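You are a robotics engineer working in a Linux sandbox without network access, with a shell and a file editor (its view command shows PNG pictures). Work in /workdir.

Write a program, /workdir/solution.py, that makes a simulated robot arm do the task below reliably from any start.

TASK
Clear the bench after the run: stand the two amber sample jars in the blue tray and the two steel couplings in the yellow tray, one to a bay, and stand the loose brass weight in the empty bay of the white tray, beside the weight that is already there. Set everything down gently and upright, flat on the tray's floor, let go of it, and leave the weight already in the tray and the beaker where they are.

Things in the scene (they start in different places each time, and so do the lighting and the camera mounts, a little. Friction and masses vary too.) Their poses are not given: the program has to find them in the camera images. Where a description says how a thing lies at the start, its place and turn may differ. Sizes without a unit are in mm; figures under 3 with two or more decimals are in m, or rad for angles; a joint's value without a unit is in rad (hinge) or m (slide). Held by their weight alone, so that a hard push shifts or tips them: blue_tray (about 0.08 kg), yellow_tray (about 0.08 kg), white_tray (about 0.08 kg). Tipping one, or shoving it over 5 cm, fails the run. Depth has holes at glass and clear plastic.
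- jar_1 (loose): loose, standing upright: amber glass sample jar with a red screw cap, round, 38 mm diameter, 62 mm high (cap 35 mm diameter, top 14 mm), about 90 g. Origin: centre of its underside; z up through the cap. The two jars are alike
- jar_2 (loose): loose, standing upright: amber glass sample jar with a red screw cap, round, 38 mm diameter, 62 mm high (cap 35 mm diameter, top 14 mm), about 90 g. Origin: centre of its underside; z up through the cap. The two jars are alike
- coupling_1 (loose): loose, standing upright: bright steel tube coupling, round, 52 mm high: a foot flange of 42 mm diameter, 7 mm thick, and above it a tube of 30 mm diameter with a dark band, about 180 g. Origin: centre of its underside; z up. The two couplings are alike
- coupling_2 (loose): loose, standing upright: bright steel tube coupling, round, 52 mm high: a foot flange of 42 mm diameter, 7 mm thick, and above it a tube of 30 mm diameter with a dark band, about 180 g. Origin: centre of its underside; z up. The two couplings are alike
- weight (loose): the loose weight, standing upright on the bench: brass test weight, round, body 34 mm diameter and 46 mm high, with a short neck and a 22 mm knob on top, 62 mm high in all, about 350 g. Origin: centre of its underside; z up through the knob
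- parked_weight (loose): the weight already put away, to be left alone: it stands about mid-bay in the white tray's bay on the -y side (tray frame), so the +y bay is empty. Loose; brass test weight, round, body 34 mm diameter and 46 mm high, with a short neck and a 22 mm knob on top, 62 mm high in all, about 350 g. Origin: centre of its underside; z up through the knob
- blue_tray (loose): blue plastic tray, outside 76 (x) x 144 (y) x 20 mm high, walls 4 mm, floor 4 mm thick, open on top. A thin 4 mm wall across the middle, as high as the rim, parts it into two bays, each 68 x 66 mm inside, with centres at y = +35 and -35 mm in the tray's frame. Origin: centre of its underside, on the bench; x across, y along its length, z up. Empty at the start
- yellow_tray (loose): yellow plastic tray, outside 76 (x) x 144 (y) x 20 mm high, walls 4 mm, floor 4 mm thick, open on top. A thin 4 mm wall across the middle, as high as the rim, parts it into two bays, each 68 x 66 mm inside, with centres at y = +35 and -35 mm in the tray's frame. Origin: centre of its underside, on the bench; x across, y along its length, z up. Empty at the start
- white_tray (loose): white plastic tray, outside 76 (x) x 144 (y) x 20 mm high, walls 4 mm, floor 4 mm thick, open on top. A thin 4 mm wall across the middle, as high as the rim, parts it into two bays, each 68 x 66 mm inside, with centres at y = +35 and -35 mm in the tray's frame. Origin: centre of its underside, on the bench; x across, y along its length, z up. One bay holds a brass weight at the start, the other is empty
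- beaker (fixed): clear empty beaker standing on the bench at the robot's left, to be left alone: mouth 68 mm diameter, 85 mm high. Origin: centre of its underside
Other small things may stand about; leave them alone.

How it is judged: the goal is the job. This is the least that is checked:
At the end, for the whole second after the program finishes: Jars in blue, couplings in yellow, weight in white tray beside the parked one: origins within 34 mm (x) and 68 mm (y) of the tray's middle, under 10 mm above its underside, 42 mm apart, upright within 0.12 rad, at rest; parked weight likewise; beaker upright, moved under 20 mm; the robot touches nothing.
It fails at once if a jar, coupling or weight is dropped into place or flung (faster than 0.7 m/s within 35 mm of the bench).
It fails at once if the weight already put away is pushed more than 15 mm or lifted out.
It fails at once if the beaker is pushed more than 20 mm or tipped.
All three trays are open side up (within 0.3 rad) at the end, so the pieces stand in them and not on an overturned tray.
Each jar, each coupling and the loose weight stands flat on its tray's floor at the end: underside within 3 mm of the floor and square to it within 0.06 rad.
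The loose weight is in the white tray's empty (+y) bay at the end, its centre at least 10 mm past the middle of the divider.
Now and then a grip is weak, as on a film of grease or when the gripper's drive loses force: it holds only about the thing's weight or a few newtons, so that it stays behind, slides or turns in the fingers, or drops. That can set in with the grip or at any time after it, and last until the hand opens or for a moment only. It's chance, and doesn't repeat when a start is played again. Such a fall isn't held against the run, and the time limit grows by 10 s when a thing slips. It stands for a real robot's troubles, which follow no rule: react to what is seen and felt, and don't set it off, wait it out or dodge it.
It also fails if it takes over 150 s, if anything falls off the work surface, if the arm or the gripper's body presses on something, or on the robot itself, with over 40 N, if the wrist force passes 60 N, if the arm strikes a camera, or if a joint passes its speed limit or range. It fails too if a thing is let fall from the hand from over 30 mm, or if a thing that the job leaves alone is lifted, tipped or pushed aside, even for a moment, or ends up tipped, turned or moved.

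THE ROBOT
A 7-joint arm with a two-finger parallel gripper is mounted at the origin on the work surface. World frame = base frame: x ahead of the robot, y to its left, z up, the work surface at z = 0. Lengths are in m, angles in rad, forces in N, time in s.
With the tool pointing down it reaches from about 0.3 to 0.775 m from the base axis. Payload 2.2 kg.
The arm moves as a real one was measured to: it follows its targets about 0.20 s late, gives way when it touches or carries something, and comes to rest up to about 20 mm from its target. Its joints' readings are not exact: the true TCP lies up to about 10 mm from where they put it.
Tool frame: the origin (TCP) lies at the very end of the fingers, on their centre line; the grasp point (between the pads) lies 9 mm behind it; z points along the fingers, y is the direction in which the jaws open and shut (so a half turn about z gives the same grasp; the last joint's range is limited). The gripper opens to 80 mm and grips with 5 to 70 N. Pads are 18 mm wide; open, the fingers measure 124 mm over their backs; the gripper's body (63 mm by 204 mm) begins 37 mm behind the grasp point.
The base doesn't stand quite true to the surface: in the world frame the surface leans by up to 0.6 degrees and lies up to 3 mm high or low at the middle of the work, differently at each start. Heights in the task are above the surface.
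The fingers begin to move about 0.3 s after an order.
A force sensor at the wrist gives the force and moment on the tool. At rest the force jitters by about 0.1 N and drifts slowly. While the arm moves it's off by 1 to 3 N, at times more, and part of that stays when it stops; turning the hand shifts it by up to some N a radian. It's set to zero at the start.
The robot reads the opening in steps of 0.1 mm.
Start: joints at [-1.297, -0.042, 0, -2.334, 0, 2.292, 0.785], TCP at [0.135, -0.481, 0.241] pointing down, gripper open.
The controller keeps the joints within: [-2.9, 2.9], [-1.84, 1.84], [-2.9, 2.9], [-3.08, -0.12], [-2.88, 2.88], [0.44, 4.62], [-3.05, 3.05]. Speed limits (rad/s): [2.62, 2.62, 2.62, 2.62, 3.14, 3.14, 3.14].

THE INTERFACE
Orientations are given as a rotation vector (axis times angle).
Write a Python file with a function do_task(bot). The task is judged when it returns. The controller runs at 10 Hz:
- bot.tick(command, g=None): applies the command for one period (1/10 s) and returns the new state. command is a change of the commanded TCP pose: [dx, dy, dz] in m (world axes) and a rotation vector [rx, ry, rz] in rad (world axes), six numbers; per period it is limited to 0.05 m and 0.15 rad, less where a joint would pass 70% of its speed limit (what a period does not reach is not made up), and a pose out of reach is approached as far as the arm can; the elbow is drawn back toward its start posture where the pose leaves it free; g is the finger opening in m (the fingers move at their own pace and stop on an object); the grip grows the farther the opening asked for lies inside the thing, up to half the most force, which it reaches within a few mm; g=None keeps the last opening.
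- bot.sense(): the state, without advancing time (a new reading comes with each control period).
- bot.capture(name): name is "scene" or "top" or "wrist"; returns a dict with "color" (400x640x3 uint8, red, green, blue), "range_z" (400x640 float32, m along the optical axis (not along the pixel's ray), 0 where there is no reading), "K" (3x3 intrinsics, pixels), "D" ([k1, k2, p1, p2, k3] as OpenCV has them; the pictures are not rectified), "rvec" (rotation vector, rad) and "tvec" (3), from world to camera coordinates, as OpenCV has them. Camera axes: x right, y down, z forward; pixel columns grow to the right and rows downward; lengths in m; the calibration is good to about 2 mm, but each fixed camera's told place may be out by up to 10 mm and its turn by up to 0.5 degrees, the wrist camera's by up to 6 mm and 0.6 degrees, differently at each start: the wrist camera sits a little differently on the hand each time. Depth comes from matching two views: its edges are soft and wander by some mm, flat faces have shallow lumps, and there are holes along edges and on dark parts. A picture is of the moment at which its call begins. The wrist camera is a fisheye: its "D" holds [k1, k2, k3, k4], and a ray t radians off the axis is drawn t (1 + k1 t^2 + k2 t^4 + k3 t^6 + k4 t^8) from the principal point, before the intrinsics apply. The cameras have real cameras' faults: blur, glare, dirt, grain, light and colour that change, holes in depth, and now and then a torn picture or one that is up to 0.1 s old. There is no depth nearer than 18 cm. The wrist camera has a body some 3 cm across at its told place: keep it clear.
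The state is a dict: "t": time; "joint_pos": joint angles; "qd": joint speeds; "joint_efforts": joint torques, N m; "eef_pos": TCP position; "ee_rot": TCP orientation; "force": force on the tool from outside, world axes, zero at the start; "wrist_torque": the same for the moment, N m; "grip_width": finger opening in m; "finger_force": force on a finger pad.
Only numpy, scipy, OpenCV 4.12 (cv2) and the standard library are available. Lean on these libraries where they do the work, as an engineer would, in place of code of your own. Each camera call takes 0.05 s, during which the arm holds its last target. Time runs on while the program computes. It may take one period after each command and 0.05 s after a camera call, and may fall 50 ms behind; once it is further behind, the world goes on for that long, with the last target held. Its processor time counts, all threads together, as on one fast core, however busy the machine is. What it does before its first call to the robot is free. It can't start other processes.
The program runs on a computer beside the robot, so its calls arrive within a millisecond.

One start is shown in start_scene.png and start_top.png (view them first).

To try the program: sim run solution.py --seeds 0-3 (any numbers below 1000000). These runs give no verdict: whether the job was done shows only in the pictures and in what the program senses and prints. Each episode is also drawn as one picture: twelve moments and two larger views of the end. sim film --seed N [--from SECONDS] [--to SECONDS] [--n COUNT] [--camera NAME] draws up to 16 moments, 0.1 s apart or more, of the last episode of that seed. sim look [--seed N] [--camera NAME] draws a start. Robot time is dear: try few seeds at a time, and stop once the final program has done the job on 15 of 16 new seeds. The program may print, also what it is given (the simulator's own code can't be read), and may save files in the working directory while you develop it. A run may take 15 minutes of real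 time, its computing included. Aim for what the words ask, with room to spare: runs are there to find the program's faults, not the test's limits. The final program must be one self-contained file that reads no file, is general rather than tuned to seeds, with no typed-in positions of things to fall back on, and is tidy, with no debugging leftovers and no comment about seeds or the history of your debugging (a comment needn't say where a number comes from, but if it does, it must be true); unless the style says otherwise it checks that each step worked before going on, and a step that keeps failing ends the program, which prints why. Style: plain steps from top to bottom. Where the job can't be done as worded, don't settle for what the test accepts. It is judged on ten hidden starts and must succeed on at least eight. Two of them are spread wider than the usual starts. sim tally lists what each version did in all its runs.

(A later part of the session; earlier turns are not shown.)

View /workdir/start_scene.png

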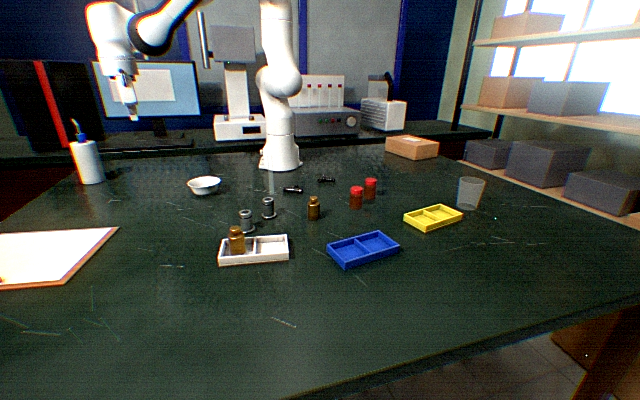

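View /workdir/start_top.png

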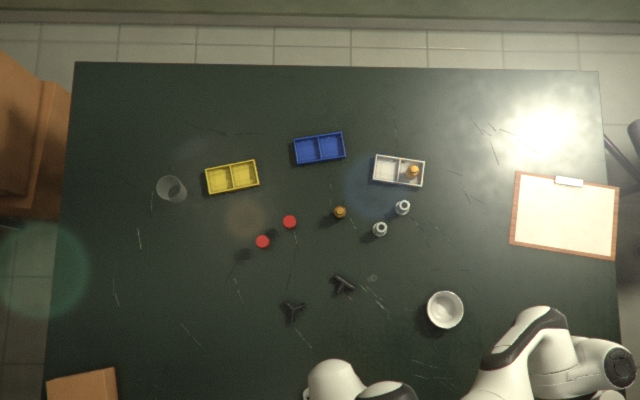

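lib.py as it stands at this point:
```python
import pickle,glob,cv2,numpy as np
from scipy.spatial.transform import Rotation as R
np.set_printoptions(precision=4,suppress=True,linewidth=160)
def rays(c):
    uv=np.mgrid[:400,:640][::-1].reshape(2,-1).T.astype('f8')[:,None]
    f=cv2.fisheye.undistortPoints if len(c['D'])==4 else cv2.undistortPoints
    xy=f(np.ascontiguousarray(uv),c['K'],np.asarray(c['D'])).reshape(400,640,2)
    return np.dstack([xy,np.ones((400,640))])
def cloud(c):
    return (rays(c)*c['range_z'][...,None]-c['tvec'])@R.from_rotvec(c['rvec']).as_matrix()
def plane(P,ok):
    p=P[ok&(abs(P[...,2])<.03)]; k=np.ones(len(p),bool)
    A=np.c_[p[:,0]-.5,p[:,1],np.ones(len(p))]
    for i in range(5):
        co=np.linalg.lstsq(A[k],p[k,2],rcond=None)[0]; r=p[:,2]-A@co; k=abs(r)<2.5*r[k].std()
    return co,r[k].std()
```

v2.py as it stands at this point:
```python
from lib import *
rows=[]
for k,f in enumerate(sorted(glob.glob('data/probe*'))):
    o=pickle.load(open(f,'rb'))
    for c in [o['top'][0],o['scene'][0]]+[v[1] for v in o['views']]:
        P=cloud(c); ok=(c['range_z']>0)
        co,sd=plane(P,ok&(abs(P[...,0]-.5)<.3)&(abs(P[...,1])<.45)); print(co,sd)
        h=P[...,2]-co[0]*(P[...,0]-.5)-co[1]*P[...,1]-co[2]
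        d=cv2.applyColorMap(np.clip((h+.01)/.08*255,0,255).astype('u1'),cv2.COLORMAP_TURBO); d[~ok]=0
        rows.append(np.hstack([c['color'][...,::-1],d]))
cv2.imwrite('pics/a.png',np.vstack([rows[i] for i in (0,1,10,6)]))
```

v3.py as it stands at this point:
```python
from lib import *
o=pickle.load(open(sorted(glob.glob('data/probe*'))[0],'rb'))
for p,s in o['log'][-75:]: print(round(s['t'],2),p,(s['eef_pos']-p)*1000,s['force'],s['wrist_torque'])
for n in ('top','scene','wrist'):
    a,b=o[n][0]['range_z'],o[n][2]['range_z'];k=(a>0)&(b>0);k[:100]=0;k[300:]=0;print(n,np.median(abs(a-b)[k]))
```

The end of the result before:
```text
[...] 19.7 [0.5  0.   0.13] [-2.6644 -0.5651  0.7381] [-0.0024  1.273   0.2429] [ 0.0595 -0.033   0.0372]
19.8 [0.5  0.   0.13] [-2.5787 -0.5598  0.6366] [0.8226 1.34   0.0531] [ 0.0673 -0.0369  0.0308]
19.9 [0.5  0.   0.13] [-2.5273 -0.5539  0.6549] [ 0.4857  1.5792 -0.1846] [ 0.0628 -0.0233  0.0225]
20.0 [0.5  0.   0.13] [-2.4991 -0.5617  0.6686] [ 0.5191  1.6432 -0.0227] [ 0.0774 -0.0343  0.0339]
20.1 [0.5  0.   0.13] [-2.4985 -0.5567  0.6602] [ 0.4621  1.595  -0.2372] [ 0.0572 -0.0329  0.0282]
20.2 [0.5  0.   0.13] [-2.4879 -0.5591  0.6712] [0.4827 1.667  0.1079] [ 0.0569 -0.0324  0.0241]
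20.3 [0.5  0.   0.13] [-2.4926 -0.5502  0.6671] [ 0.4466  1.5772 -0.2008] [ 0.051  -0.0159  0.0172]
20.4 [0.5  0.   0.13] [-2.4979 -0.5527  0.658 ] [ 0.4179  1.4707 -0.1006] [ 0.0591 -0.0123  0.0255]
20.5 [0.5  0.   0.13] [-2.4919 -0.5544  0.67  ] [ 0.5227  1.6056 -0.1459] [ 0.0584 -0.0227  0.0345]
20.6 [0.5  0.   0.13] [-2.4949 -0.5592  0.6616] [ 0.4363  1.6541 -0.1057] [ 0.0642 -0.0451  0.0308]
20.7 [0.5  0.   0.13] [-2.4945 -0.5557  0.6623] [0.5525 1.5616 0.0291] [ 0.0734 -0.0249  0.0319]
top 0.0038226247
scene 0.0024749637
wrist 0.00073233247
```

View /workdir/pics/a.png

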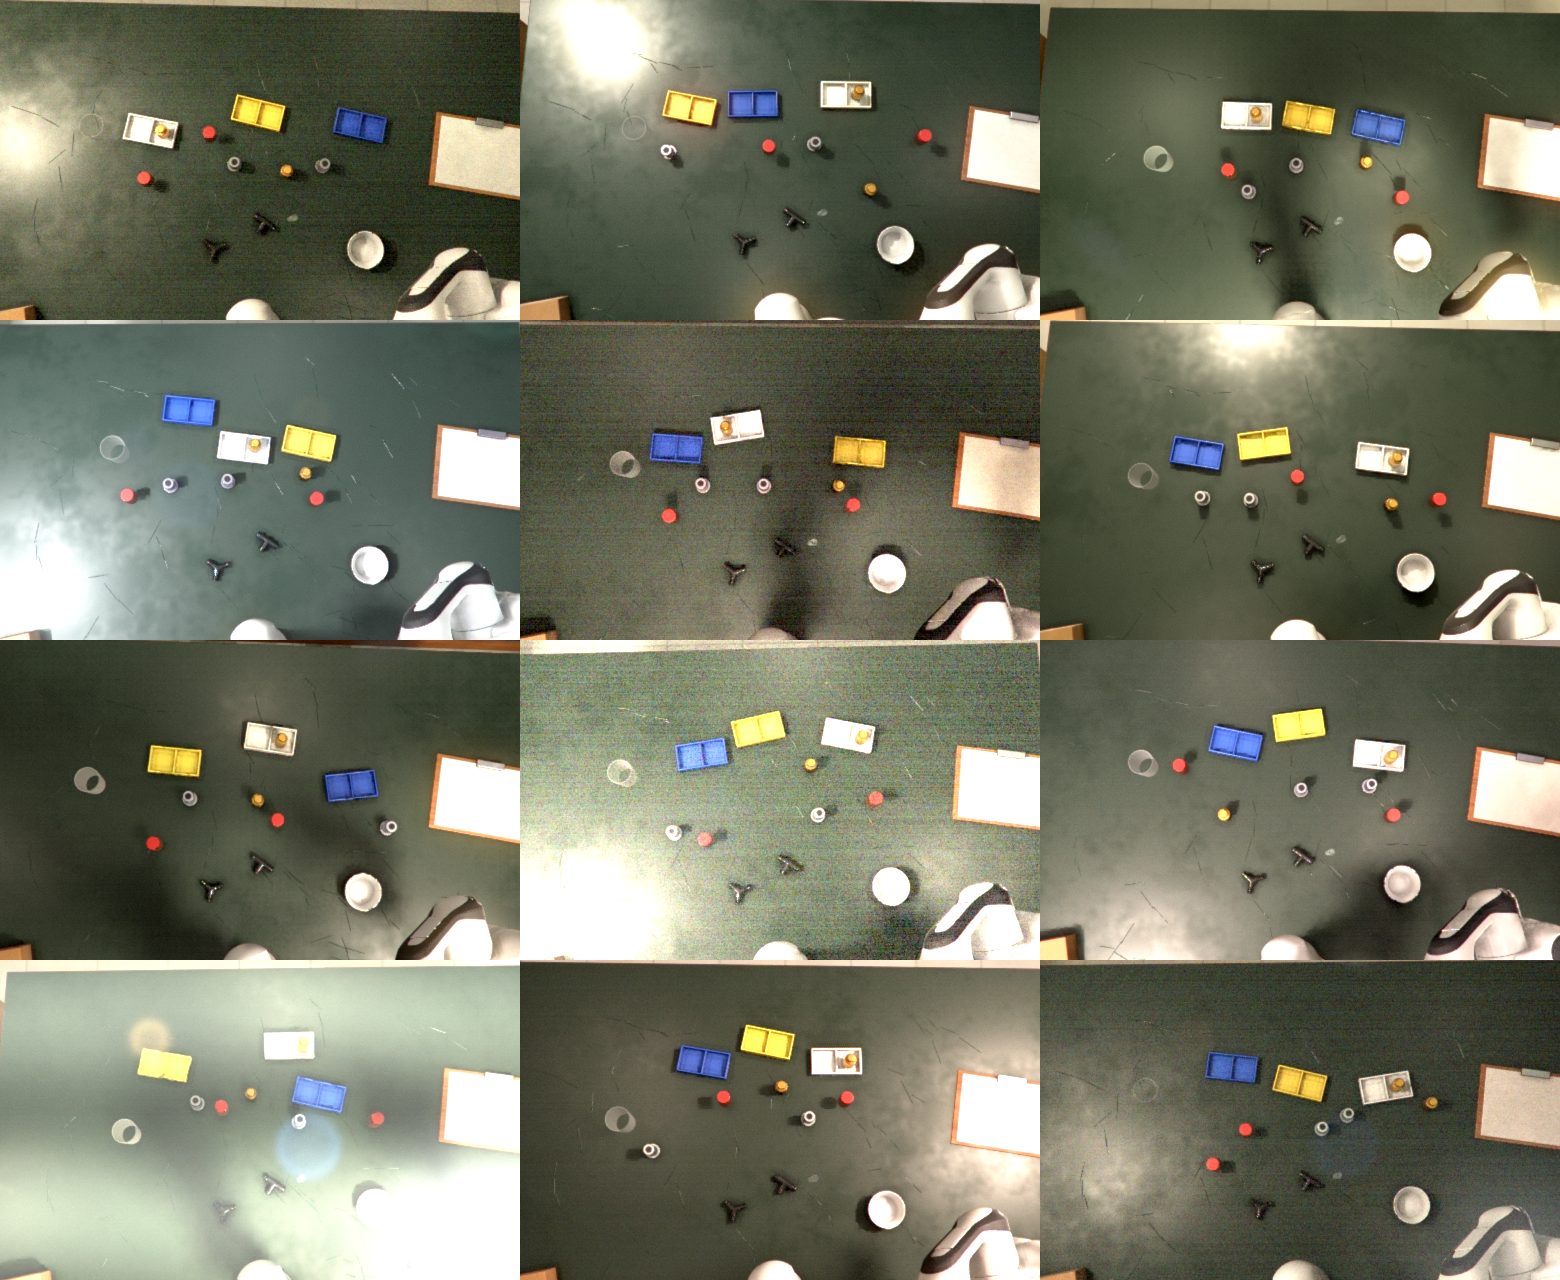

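```bash
cd /workdir; cat > probe2.py <<'E'
import numpy as np, pickle, time
from scipy.spatial.transform import Rotation as R
def do_task(bot):
    s=bot.sense()
    out={n:[bot.capture(n) for _ in range(2)] for n in ['top','scene','wrist']}
    p=np.array(s['eef_pos']); r=R.from_rotvec(s['ee_rot'])
    def go(q,rt):
        nonlocal p,r
        d=np.array(q)-p; w=(rt*r.inv()).as_rotvec()
        n=int(max(np.linalg.norm(d)/.028,np.linalg.norm(w)/.08,5))+1
        for k in np.diff((1-np.cos(np.linspace(0,np.pi,n+1)))/2):
            st=bot.tick(np.r_[d*k,w*k]); p=p+d*k
        r=rt
        for i in range(6):
            st=bot.tick(np.zeros(6)); print(np.round(abs(st['qd']).max(),3),end=' ')
        return st
    out['views']=[]
    for a in (-.5,0,.5):
        Z=R.from_euler('z',a)
        st=go(Z.apply([.53,0,.38]),Z*R.from_euler('y',-.25)*R.from_euler('x',np.pi)); out['views'].append((st,bot.capture('wrist')))
    tag='%.5f'%out['top'][0]['tvec'][2]; print(tag)
    pickle.dump(out,open('data/sv_%s.pkl'%tag,'wb'))
E
sim run probe2.py --seeds 0-3 | grep -v peaks; sim run probe2.py --seeds 9-11 | grep -v peaks
cat > v2.py <<'E'
from lib import *
rows=[]
for k,f in enumerate(sorted(glob.glob('data/sv*'))[:2]):
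    o=pickle.load(open(f,'rb'));a=[];b=[]
    for c in [v[1] for v in o['views']]:
        P=cloud(c); ok=(c['range_z']>0)
        co,sd=plane(P,ok); print(co,sd)
        h=P[...,2]-co[0]*(P[...,0]-.5)-co[1]*P[...,1]-co[2]
        d=cv2.applyColorMap(np.clip((h+.01)/.08*255,0,255).astype('u1'),cv2.COLORMAP_TURBO); d[~ok]=0
        a.append(c['color'][...,::-1]);b.append(d)
    rows+=[np.hstack(a),np.hstack(b)]
cv2.imwrite('pics/a.png',np.vstack(rows))
E
python3 v2.py
```

View /workdir/pics/a.png

```text
seed 0: ran (7.15 s)
  printed:
    0.11 0.061 0.08 0.1 0.097 0.094 0.19 0.073 0.107 0.128 0.12 0.118 0.194 0.088 0.122 0.141 0.132 0.128 1.35551
seed 1: ran (7.15 s)
  printed:
    0.112 0.06 0.081 0.099 0.096 0.098 0.192 0.072 0.107 0.125 0.121 0.116 0.192 0.091 0.122 0.141 0.132 0.129 1.37458
seed 2: ran (7.15 s)
  printed:
    0.113 0.06 0.079 0.098 0.095 0.097 0.193 0.072 0.107 0.127 0.119 0.117 0.192 0.09 0.124 0.14 0.131 0.13 1.37747
seed 3: ran (7.15 s)
  printed:
    0.111 0.063 0.078 0.097 0.097 0.096 0.193 0.072 0.105 0.126 0.12 0.117 0.191 0.089 0.122 0.14 0.132 0.13 1.38254
seed 0 drawn, picture: /workdir/pics/film_6_0.png
seed 1 drawn, picture: /workdir/pics/film_6_1.png
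seed 2 drawn, picture: /workdir/pics/film_6_2.png
seed 3 drawn, picture: /workdir/pics/film_6_3.png
4 run
seed 9: ran (7.15 s)
  printed:
    0.111 0.061 0.079 0.098 0.096 0.095 0.19 0.072 0.105 0.127 0.12 0.118 0.193 0.091 0.123 0.141 0.133 0.129 1.37653
seed 10: ran (7.15 s)
  printed:
    0.112 0.061 0.079 0.099 0.095 0.096 0.191 0.074 0.106 0.127 0.12 0.117 0.191 0.09 0.122 0.139 0.132 0.129 1.39950
seed 11: ran (7.15 s)
  printed:
    0.11 0.06 0.078 0.098 0.096 0.097 0.19 0.075 0.107 0.127 0.12 0.119 0.194 0.091 0.123 0.14 0.131 0.128 1.38109
seed 9 drawn, picture: /workdir/pics/film_9_9.png
seed 10 drawn, picture: /workdir/pics/film_9_10.png
seed 11 drawn, picture: /workdir/pics/film_9_11.png
3 run
[ 0.0183 -0.0081  0.0068] 0.0009191203957256226
[0.0221 0.0024 0.0089] 0.0008773146904199648
[0.0208 0.0133 0.0083] 0.000870547823223485
[ 0.0073 -0.0194  0.0043] 0.000945655577432434
[ 0.0133 -0.0097  0.0077] 0.0008768760907427102
[0.015  0.0016 0.0087] 0.0008728311115820917
```

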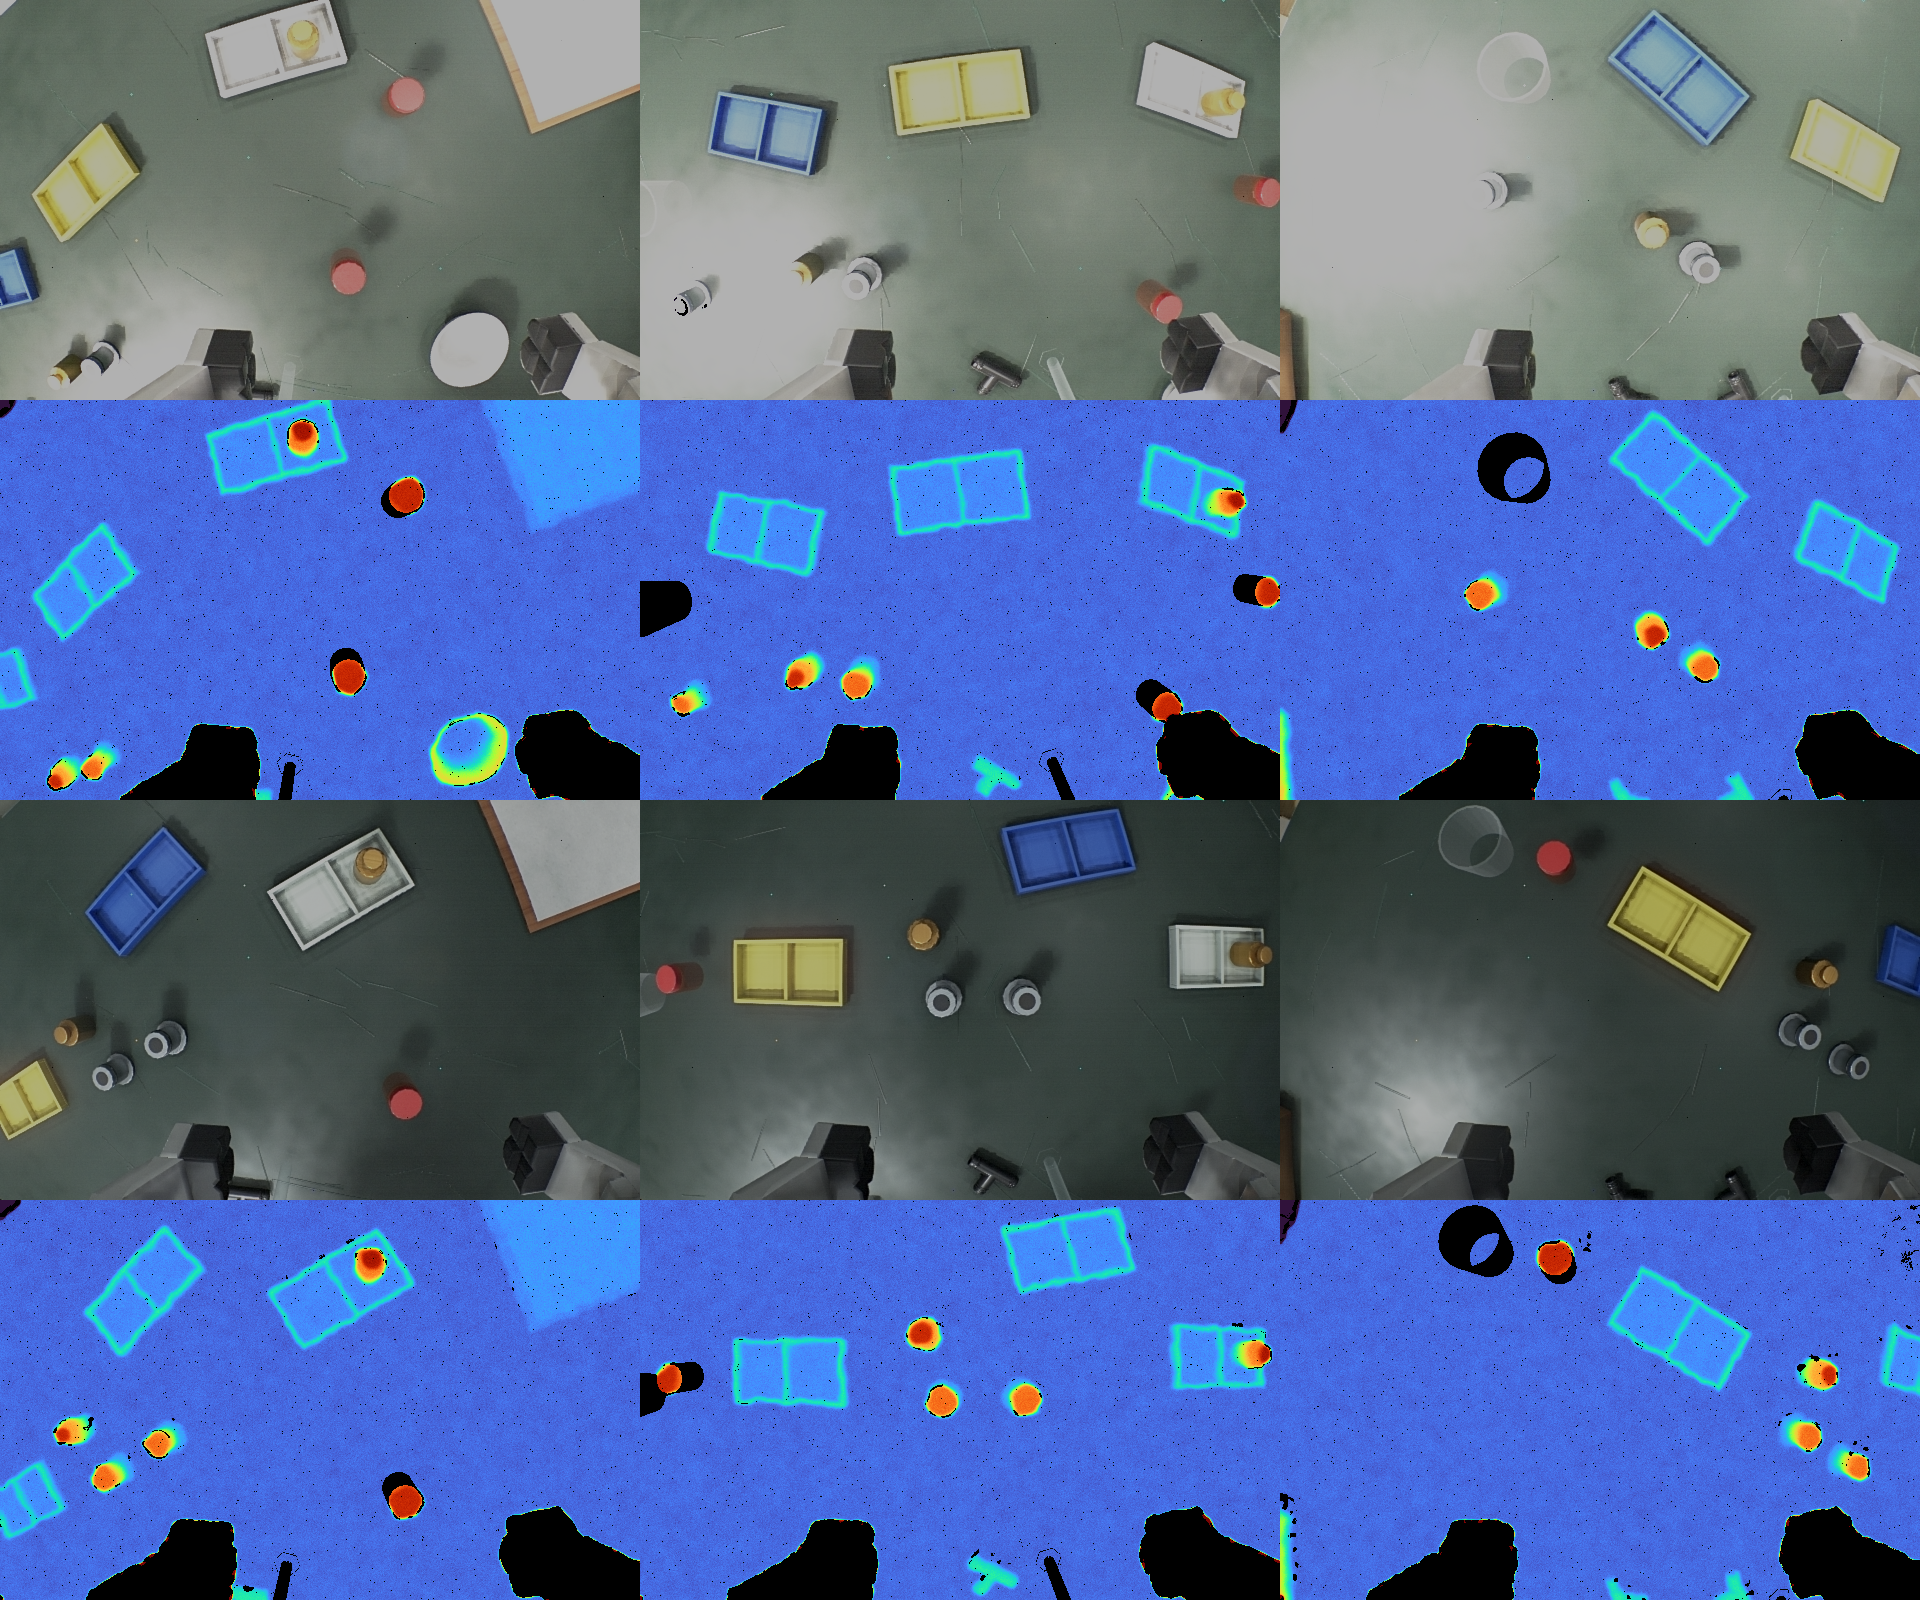

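```bash
cd /workdir; cat > core.py <<'E'
from dataclasses import dataclass, field

import cv2
import numpy as np
from scipy import ndimage
from scipy.optimize import least_squares
from scipy.spatial.transform import Rotation

PERIOD = 0.1


class StepFailed(Exception):
    """A step that cannot be made to work; the message says why."""


def hand_rotation(pose):
    """A pose is [x, y, z, yaw, pitch]; pitch 0 points down, more swings the camera's side up."""
    return Rotation.from_euler("ZYX", [pose[3], -pose[4], np.pi])


class Arm:
    """Follows poses, and trims away the error that friction and load leave."""

    def __init__(self, bot):
        self.bot = bot
        self.state = bot.sense()
        ahead = Rotation.from_rotvec(self.state["ee_rot"]).apply([1, 0, 0])
        self.pose = np.r_[self.state["eef_pos"], np.arctan2(ahead[1], ahead[0]), 0]
        self.sent = [self.pose] * 3
        self.trims = [np.zeros(6)] * 2

    def error(self, pose):
        turn = hand_rotation(pose) * Rotation.from_rotvec(self.state["ee_rot"]).inv()
        return np.r_[pose[:3] - self.state["eef_pos"], turn.as_rotvec()]

    def step(self, pose, opening=None, gain=0.4):
        # The arm is two periods late, so the last two trims have not shown yet.
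        trim = gain * (self.error(self.sent[0]) - sum(self.trims))
        limit = np.repeat([0.003, 0.015], 3)
        trim = np.clip(trim, -limit, limit)
        turn = hand_rotation(pose) * hand_rotation(self.pose).inv()
        self.state = self.bot.tick(np.r_[pose[:3] - self.pose[:3], turn.as_rotvec()] + trim, opening)
        self.pose = np.array(pose)
        self.sent = self.sent[1:] + [self.pose]
        self.trims = self.trims[1:] + [trim]

    def move(self, goal, speed=0.3):
        start, goal = self.pose, np.array(goal)
        seconds = max(np.linalg.norm(goal[:3] - start[:3]) / speed, np.abs(goal[3:] - start[3:]).max() / 0.85, 0.5)
        for u in np.sin(np.linspace(0, np.pi / 2, int(np.ceil(seconds / PERIOD)) + 1)[1:]) ** 2:
            self.step(start + u * (goal - start))

    def settle(self, within=0.0012):
        for count in range(15):
            self.step(self.pose)
            error = self.error(self.pose)
            if count >= 2 and np.linalg.norm(error[:3]) < within and np.linalg.norm(error[3:]) < 10 * within:
                return
E
cat > probe3.py <<'E'
import pickle
def do_task(bot):
    log=[]
    arm=Arm(bot); st=arm.step
    def step(*a,**k):
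        st(*a,**k); log.append((arm.pose,arm.error(arm.sent[0]),arm.state))
    arm.step=step
    out=dict(views=[],turn=[],log=log,top=bot.capture('top'))
    for a,r,p in ((-.6,.48,.1),(-.35,.56,.35),(0,.48,0),(.35,.56,.35),(.6,.48,.1)):
        arm.move([r*np.cos(a),r*np.sin(a),.37,a,p]); arm.settle(.003)
        out['views'].append((arm.state,bot.capture('wrist')))
    for z,y in ((.25,1.57),(.25,0),(.25,-1.57),(.17,0)):
        arm.move([.55,0,z,y,0]); arm.settle()
        out['turn'].append((arm.state,bot.capture('wrist')))
    arm.move([.33,.24,.17,.6,0]); arm.settle(); out['pre']=(arm.state,bot.capture('wrist'))
    arm.step(arm.pose,.02)
    arm.move([.33,.24,.025,.6,0],.12); arm.settle()
    f0=arm.state['force'][2]
    for i in range(40):
        arm.step(arm.pose-[0,0,.0015,0,0],gain=np.array([1,1,0,1,1,1])*.3)
        if arm.state['force'][2]-f0>6: break
    for i in range(4): arm.step(arm.pose,gain=0)
    out['touch']=arm.state
    pickle.dump(out,open('data/c_%.5f.pkl'%out['top']['tvec'][2],'wb'))
E
cat core.py probe3.py > p3.py; sim run p3.py --seeds 0-3 | grep -v drawn
cat > v3.py <<'E'
from lib import *
np.set_printoptions(precision=1)
o=pickle.load(open(sorted(glob.glob('data/c_*'))[0],'rb'))
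for p,e,s in o['log'][:50]+o['log'][-65:]: print('%.1f'%s['t'],p[:3]*1000,e*1000,s['force'])
E
python3 v3.py
```

```text
seed 0: ran (27.15 s)
  peaks (forces smoothed over 0.04 s; joint_speed as a share of its limit): {'wrist_N': 11.76, 'joint_speed': 0.64}
seed 1: ran (27.25 s)
  peaks (forces smoothed over 0.04 s; joint_speed as a share of its limit): {'wrist_N': 10.78, 'joint_speed': 0.64}
seed 2: ran (27.35 s)
  peaks (forces smoothed over 0.04 s; joint_speed as a share of its limit): {'wrist_N': 11.83, 'joint_speed': 0.64}
seed 3: ran (27.55 s)
  peaks (forces smoothed over 0.04 s; joint_speed as a share of its limit): {'wrist_N': 10.85, 'joint_speed': 0.64}
4 run
0.1 [ 138.6 -476.9  238.2] [  0.    0.   -0.  -10.2  -2.9   0. ] [-0.   0.1 -0. ]
0.2 [ 149.8 -468.   243.9] [ -0.7  -0.2  -0.  -10.2  -2.9  -1.4] [-0.7 -0.2 -0.2]
0.3 [ 167.7 -453.7  253. ] [ -1.7   1.4   1.5 -10.8  -3.5  -1.5] [-1.4  0.7  0.3]
0.5 [ 191.2 -434.8  265.1] [-3.2  5.1  4.3 -9.6 -4.3  0.8] [-1.2 -0.7  0. ]
0.6 [ 219.1 -412.5  279.4] [-5.9  8.4  6.1 -6.6 -6.1  0.8] [-1.4 -0.3 -2.5]
0.7 [ 249.7 -388.1  295. ] [-9.4  9.2  5.7 -4.7 -8.2 -0.3] [-1.5  0.9 -0.7]
0.8 [ 281.2 -362.9  311.2] [-12.5   7.3   3.1  -3.3  -7.1  -0.6] [-3.1 -2.   0.5]
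0.8 [ 311.8 -338.4  326.8] [-13.3   3.5  -0.6  -0.6  -4.7   0.3] [-0.1 -1.8  0.1]
0.9 [ 339.7 -316.1  341.1] [-11.1  -0.9  -3.7   3.6  -2.1   2.4] [-1.3 -0.9 -1. ]
1.1 [ 363.3 -297.3  353.2] [-5.8 -5.  -4.5  8.8  0.5  5.6] [-0.3  0.9  0.9]
1.1 [ 381.2 -283.   362.3] [ 1.5 -7.9 -2.6 13.1  1.9  9.3] [-0.   1.   0.1]
1.2 [ 392.4 -274.1  368.1] [ 8.2 -8.4 -0.1 15.4  2.5 12.7] [-1.3  1.   0.2]
1.4 [ 396.2 -271.   370. ] [12.8 -6.6  1.5 15.8  3.  15.5] [-1.2  1.5 -1.5]
1.4 [ 396.2 -271.   370. ] [15.6 -4.1  1.3 15.7  3.7 17.1] [-1.1 -0.2 -0.1]
1.6 [ 396.2 -271.   370. ] [14.3 -3.   0.2 14.3  4.2 12.7] [-1.5  0.5  0. ]
1.6 [ 396.2 -271.   370. ] [11.  -2.3 -0.5 10.5  4.3  5.4] [-1.1  0.4  0. ]
1.8 [ 396.2 -271.   370. ] [ 8.2 -0.9  0.   4.6  4.5  1.8] [-1.4  0.3 -0.7]
1.9 [ 396.2 -271.   370. ] [ 5.3  0.2  0.9 -1.5  4.8 -0.2] [-1.2 -0.3 -0.6]
1.9 [ 396.2 -271.   370. ] [ 2.8  0.8  1.6 -6.7  5.2 -2.6] [-0.9 -0.1 -0.6]
2.0 [ 396.2 -271.   370. ] [  0.8   0.8   1.8 -10.3   5.9  -5.3] [-1.1 -0.1 -0.5]
2.2 [ 404.9 -265.7  370. ] [ -1.1   0.2   1.2 -13.2   7.6  -9. ] [-2.2 -0.4 -0.4]
2.3 [ 428.6 -251.3  370. ] [ -3.5  -2.1   0.5 -13.    9.1 -15.8] [-2.6 -0.3 -0.1]
2.4 [ 461.1 -231.5  370. ] [ -4.7  -3.2  -1.1 -11.3   9.8 -21.9] [-3.1 -1.5 -1.1]
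2.5 [ 493.6 -211.8  370. ] [ -2.6  -1.2  -2.9  -7.2   6.8 -21.7] [-3.2 -1.4 -0.6]
2.6 [ 517.3 -197.3  370. ] [  0.9  -0.4  -3.3  -4.5  -1.9 -18.7] [-2.2 -1.8 -0.4]
2.7 [ 526. -192.  370.] [  5.3  -1.7  -2.1  -7.4 -13.9  -9.6] [-0.9  1.6 -1.6]
2.8 [ 526. -192.  370.] [  9.1  -3.1   0.6 -14.7 -25.9   0.7] [ 0.3  1.  -2. ]
2.9 [ 526. -192.  370.] [  7.8  -3.4   2.9 -16.8 -27.2   1.7] [-0.8  0.1 -0.7]
3.0 [ 526. -192.  370.] [  3.4  -2.    3.6 -12.6 -18.7  -1.3] [-1.9 -1.  -0.8]
3.1 [ 526. -192.  370.] [  1.4   1.2   2.9  -8.3 -12.   -0.1] [-1.3 -0.1 -0.7]
3.2 [ 526. -192.  370.] [ 0.6  3.3  1.8 -5.2 -7.7  0.7] [-2.  -1.  -0.8]
3.3 [ 526. -192.  370.] [ 0.2  3.8  0.8 -3.2 -5.1 -0.5] [-1.9 -0.7 -0.8]
3.4 [ 526. -192.  370.] [-0.4  3.   0.2 -1.9 -3.4 -2.7] [-2.2 -0.7 -0.6]
3.5 [ 526. -192.  370.] [-1.   1.9 -0.1 -1.2 -2.3 -3.8] [-1.9 -0.1 -0.9]
3.6 [ 523.8 -182.5  370. ] [-1.6  0.6 -0.4 -0.8 -1.6 -4. ] [-2.2 -0.8 -1.1]
3.8 [ 517.4 -155.9  370. ] [-2.5 -2.1 -0.4 -1.4 -1.7 -9.2] [-1.9 -1.7 -0.7]
3.9 [ 508.1 -117.4  370. ] [ -4.2  -4.3   2.5  -3.9  -6.4 -11.2] [-0.8 -2.8 -0.2]
4.0 [497.9 -74.6 370. ] [ -6.2  -2.9   6.6  -5.  -10.9  -3.7] [-1.7 -1.7 -1.7]
4.0 [488.7 -36.1 370. ] [-8.  -1.5  7.7 -0.5 -9.1  4.3] [-1.4 -1.8 -0.5]
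4.2 [482.3  -9.5 370. ] [-8.3 -0.6  5.   8.1  1.6  8.1] [-1.2 -2.  -1.3]
4.2 [480.   0. 370.] [-6.6  0.4  0.5 16.2 18.2  8.6] [-2.1 -0.3  0.7]
4.3 [480.   0. 370.] [-4.   2.5 -3.6 20.4 34.2  9.5] [-2.4  0.6 -0.9]
4.5 [480.   0. 370.] [-0.8  2.4 -5.4 21.1 34.9  8.2] [-2.3  0.5 -0.3]
4.5 [480.   0. 370.] [ 2.   2.  -4.8 19.5 23.4  7.7] [-1.9 -0.1 -0.5]
4.7 [480.   0. 370.] [ 3.9  4.4 -4.2 16.2 15.4 11.8] [-2.3 -1.2 -0.4]
4.8 [480.   0. 370.] [ 4.5  6.1 -3.3 12.3 10.8 13.3] [-2.6 -1.7  0.2]
4.8 [480.   0. 370.] [ 4.3  6.1 -2.1  8.6  7.8 12.1] [-2.4 -1.6 -0.3]
5.0 [480.   0. 370.] [ 3.6  4.5 -1.1  5.1  5.2  8.5] [-2.3 -1.  -0.3]
5.0 [480.   0. 370.] [ 2.7  2.4 -0.3  1.9  3.3  3.9] [-2.3 -1.2 -0.2]
5.2 [480.   0. 370.] [ 1.7  0.8  0.1 -1.   2.   0.3] [-3.1 -1.3 -0.5]
19.4 [330. 240. 170.] [  5.8   1.1  -4.7   9.4   4.3 -10. ] [-4.2 -1.5 -1.6]
19.5 [330. 240. 170.] [ 5.9  9.4 -5.   9.9 11.3 -1.9] [-3.7 -1.4  0. ]
19.6 [330. 240. 170.] [ 5.9 13.3 -4.8  9.8 16.1  1.2] [-2.9 -1.8 -0.2]
19.7 [330. 240. 170.] [ 5.7 13.6 -4.5  8.2 17.7  2.2] [-2.4 -2.3 -0.1]
19.8 [330. 240. 170.] [ 4.9 13.9 -4.7  5.8 18.6  4.5] [-2.5 -2.2  0.2]
19.9 [330. 240. 170.] [ 4.9 13.3 -4.2  3.5 18.2  4.1] [-3.  -2.6  0.2]
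20.0 [330. 240. 170.] [ 5.2 11.7 -3.2  1.8 15.9  1.3] [-2.5 -2.2 -0.2]
20.1 [330. 240. 170.] [ 5.   9.2 -2.3 -0.  12.5 -2.2] [-2.5 -2.8 -0.2]
20.2 [330. 240. 170.] [ 4.1  6.4 -1.6 -2.2  9.3 -4.6] [-2.7 -2.5  0.2]
20.3 [330. 240. 170.] [ 2.8  3.9 -0.9 -4.5  6.3 -4.6] [-2.6 -2.1  0.2]
20.4 [330. 240. 170.] [ 1.6  2.  -0.3 -6.4  3.4 -3.1] [-2.6 -2.3  0.2]
20.5 [330. 240. 170.] [ 0.6  0.6  0.3 -7.9  1.  -1.2] [-2.6 -2.4 -0.2]
20.6 [330. 240. 170.] [-0.1 -0.7  0.9 -9.6 -1.4  1.4] [-2.3 -2.4 -0.2]
20.8 [330.  240.  167.9] [ -0.3  -1.2   1.  -10.3  -2.3   2.7] [-2.6 -2.2  0. ]
20.9 [330.  240.  161.7] [ -0.   -1.5   1.4 -10.6  -3.6   4. ] [-2.5 -2.5  0.6]
20.9 [330.  240.  151.8] [ 0.3 -1.3  0.9 -8.4 -5.5  4.2] [-3.  -2.5  0.4]
21.1 [330.  240.  138.7] [-0.3 -1.6 -1.3 -6.4 -4.   3.7] [-3.2 -2.4  0.6]
21.1 [330.  240.  123.2] [-1.6 -2.  -3.5 -4.9 -1.1  3. ] [-2.1 -1.9  1.1]
21.2 [330.  240.  106.2] [-2.3 -1.9 -4.6 -3.4  1.6  2.3] [-1.4 -2.2  1. ]
21.4 [330.  240.   88.8] [-2.1 -1.2 -4.5 -1.5  2.7  1.6] [-2.5 -2.5  0.9]
21.4 [330.  240.   71.8] [-1.5 -0.3 -3.7  0.4  2.4  1. ] [-2.9 -2.6  0.2]
21.6 [330.  240.   56.3] [-0.7  0.6 -2.7  1.6  1.3  0.7] [-3.7 -1.3  0.4]
21.6 [330.  240.   43.2] [ 1.1  1.9 -1.5  1.9 -0.5  0.8] [-2.8 -1.1  0. ]
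21.8 [330.  240.   33.3] [ 3.1  3.  -0.6  1.9 -3.   1.1] [-2.6 -1.2 -0.3]
21.9 [330.  240.   27.1] [ 3.9  3.  -0.1  1.6 -5.3  1.5] [-1.5 -2.5  0.8]
21.9 [330. 240.  25.] [ 3.4  2.2  0.4  1.4 -6.7  1.8] [-2.5 -1.8 -0.4]
22.1 [330. 240.  25.] [ 2.1  0.8  1.   1.4 -7.4  1.9] [-2.8 -2.2 -0.2]
22.1 [330. 240.  25.] [ 0.6 -0.5  2.4  1.4 -6.9  1.3] [-2.5 -2.1 -0.7]
22.2 [330. 240.  25.] [-0.8 -1.4  3.2  1.4 -5.2  0.7] [-3.  -2.2 -0.1]
22.4 [330. 240.  25.] [-1.7 -1.8  2.9  1.3 -3.   0.1] [-2.6 -1.9  0.1]
22.4 [330. 240.  25.] [-2.  -1.9  2.8  1.4 -1.6 -0.3] [-2.5 -2.   0.1]
22.6 [330. 240.  25.] [-2.1 -1.9  2.8  1.8 -1.  -0.6] [-2.6 -2.2 -0.2]
22.6 [330. 240.  25.] [-2.2 -1.8  2.8  2.1 -0.5 -0.8] [-2.6 -2.2  0. ]
22.8 [330. 240.  25.] [-2.2 -1.8  2.8  2.4 -0.2 -0.9] [-2.5 -2.1 -0.1]
22.9 [330. 240.  25.] [-2.3 -1.7  2.8  2.6 -0.  -1. ] [-2.4 -2.  -0.1]
22.9 [330. 240.  25.] [-2.3 -1.7  2.8  2.8  0.1 -1.1] [-2.6 -2.1  0. ]
23.1 [330. 240.  25.] [-2.3 -1.7  2.9  2.9  0.2 -1.2] [-2.6 -2.2  0.2]
23.1 [330. 240.  25.] [-2.3 -1.7  2.9  3.   0.2 -1.3] [-2.5 -2.1 -0. ]
23.2 [330. 240.  25.] [-2.3 -1.7  2.9  3.1  0.3 -1.3] [-2.5 -2.2  0. ]
23.4 [330. 240.  25.] [-2.3 -1.7  2.8  2.9  0.2 -0.5] [-2.5 -2.1 -0. ]
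23.4 [330. 240.  25.] [-2.3 -1.8  2.7  2.5  0.1  1.4] [-2.7 -2.1  0.1]
23.6 [330.  240.   23.5] [-2.1 -1.7  2.4  2.   0.1  3.6] [-2.3 -2.1  0.1]
23.6 [330. 240.  22.] [-1.6 -1.6  2.3  1.5  0.3  5. ] [-2.8 -2.6 -0. ]
23.8 [330.  240.   20.5] [-1.  -1.3  1.   1.   0.7  5.9] [-2.9 -2.2  0. ]
23.9 [330. 240.  19.] [-0.3 -0.9 -0.1  0.5  1.2  6.7] [-2.4 -2.1 -0. ]
23.9 [330.  240.   17.5] [ 0.3 -0.5 -1.3  0.1  1.8  7.4] [-2.2 -2.2 -0.3]
24.1 [330. 240.  16.] [ 0.8 -0.1 -2.6 -0.3  2.4  7.9] [-2.5 -2.  -0.5]
24.1 [330.  240.   14.5] [ 1.   0.1 -4.  -0.6  2.9  7.7] [-2.4 -2.1 -0. ]
24.2 [330. 240.  13.] [ 1.1  0.3 -5.3 -1.   3.3  6.7] [-2.1 -2.1  0.1]
24.4 [330.  240.   11.5] [ 1.2  0.4 -6.2 -1.3  3.4  5.5] [-2.3 -2.4  0.4]
24.4 [330. 240.  10.] [ 1.5  0.7 -6.6 -1.5  2.9  4.3] [-2.9 -2.6  0.2]
24.6 [330.  240.    8.5] [ 1.9  1.1 -6.7 -1.5  2.1  3.3] [-2.5 -2.   0.2]
24.6 [330. 240.   7.] [ 2.3  1.5 -6.7 -1.4  1.4  2.5] [-3.  -2.   0.3]
24.8 [330.  240.    5.5] [ 2.7  1.8 -6.8 -1.3  0.7  1.9] [-3.1 -2.2 -0.1]
24.9 [330. 240.   4.] [ 3.1  2.1 -6.9 -1.3  0.3  1.4] [-2.5 -2.3 -0.1]
24.9 [330.  240.    2.5] [ 3.4  2.3 -7.1 -1.3  0.   1. ] [-2.6 -2.2 -0. ]
25.1 [330. 240.   1.] [ 3.3  2.2 -7.3 -1.3 -0.   0.7] [-2.5 -2.4 -0.1]
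25.1 [330.  240.   -0.5] [ 2.8  1.9 -7.6 -1.3 -0.   0.6] [-2.7 -2.4  0. ]
25.2 [330. 240.  -2.] [ 2.2  1.4 -7.7 -1.2 -0.   0.4] [-2.3 -2.9  0.2]
25.4 [330.  240.   -3.5] [ 1.6  1.  -7.7 -1.1 -0.1  0.3] [-3.1 -2.2  0.1]
25.4 [330. 240.  -5.] [ 1.5  0.9 -8.9 -1.   0.  -0.6] [-5.9 -5.   7.4]
25.6 [330. 240.  -5.] [  1.5   0.9 -10.4  -0.7   0.2  -1. ] [-6.2 -5.2  8.4]
25.6 [330. 240.  -5.] [  1.5   0.9 -11.9  -0.6   0.3  -1. ] [-6.3 -5.3  9.3]
25.8 [330. 240.  -5.] [  1.5   0.9 -11.9  -0.6   0.3  -1. ] [-6.6 -5.4  9.8]
25.9 [330. 240.  -5.] [  1.5   0.9 -11.9  -0.6   0.2  -1. ] [-6.7 -5.5 10. ]
```

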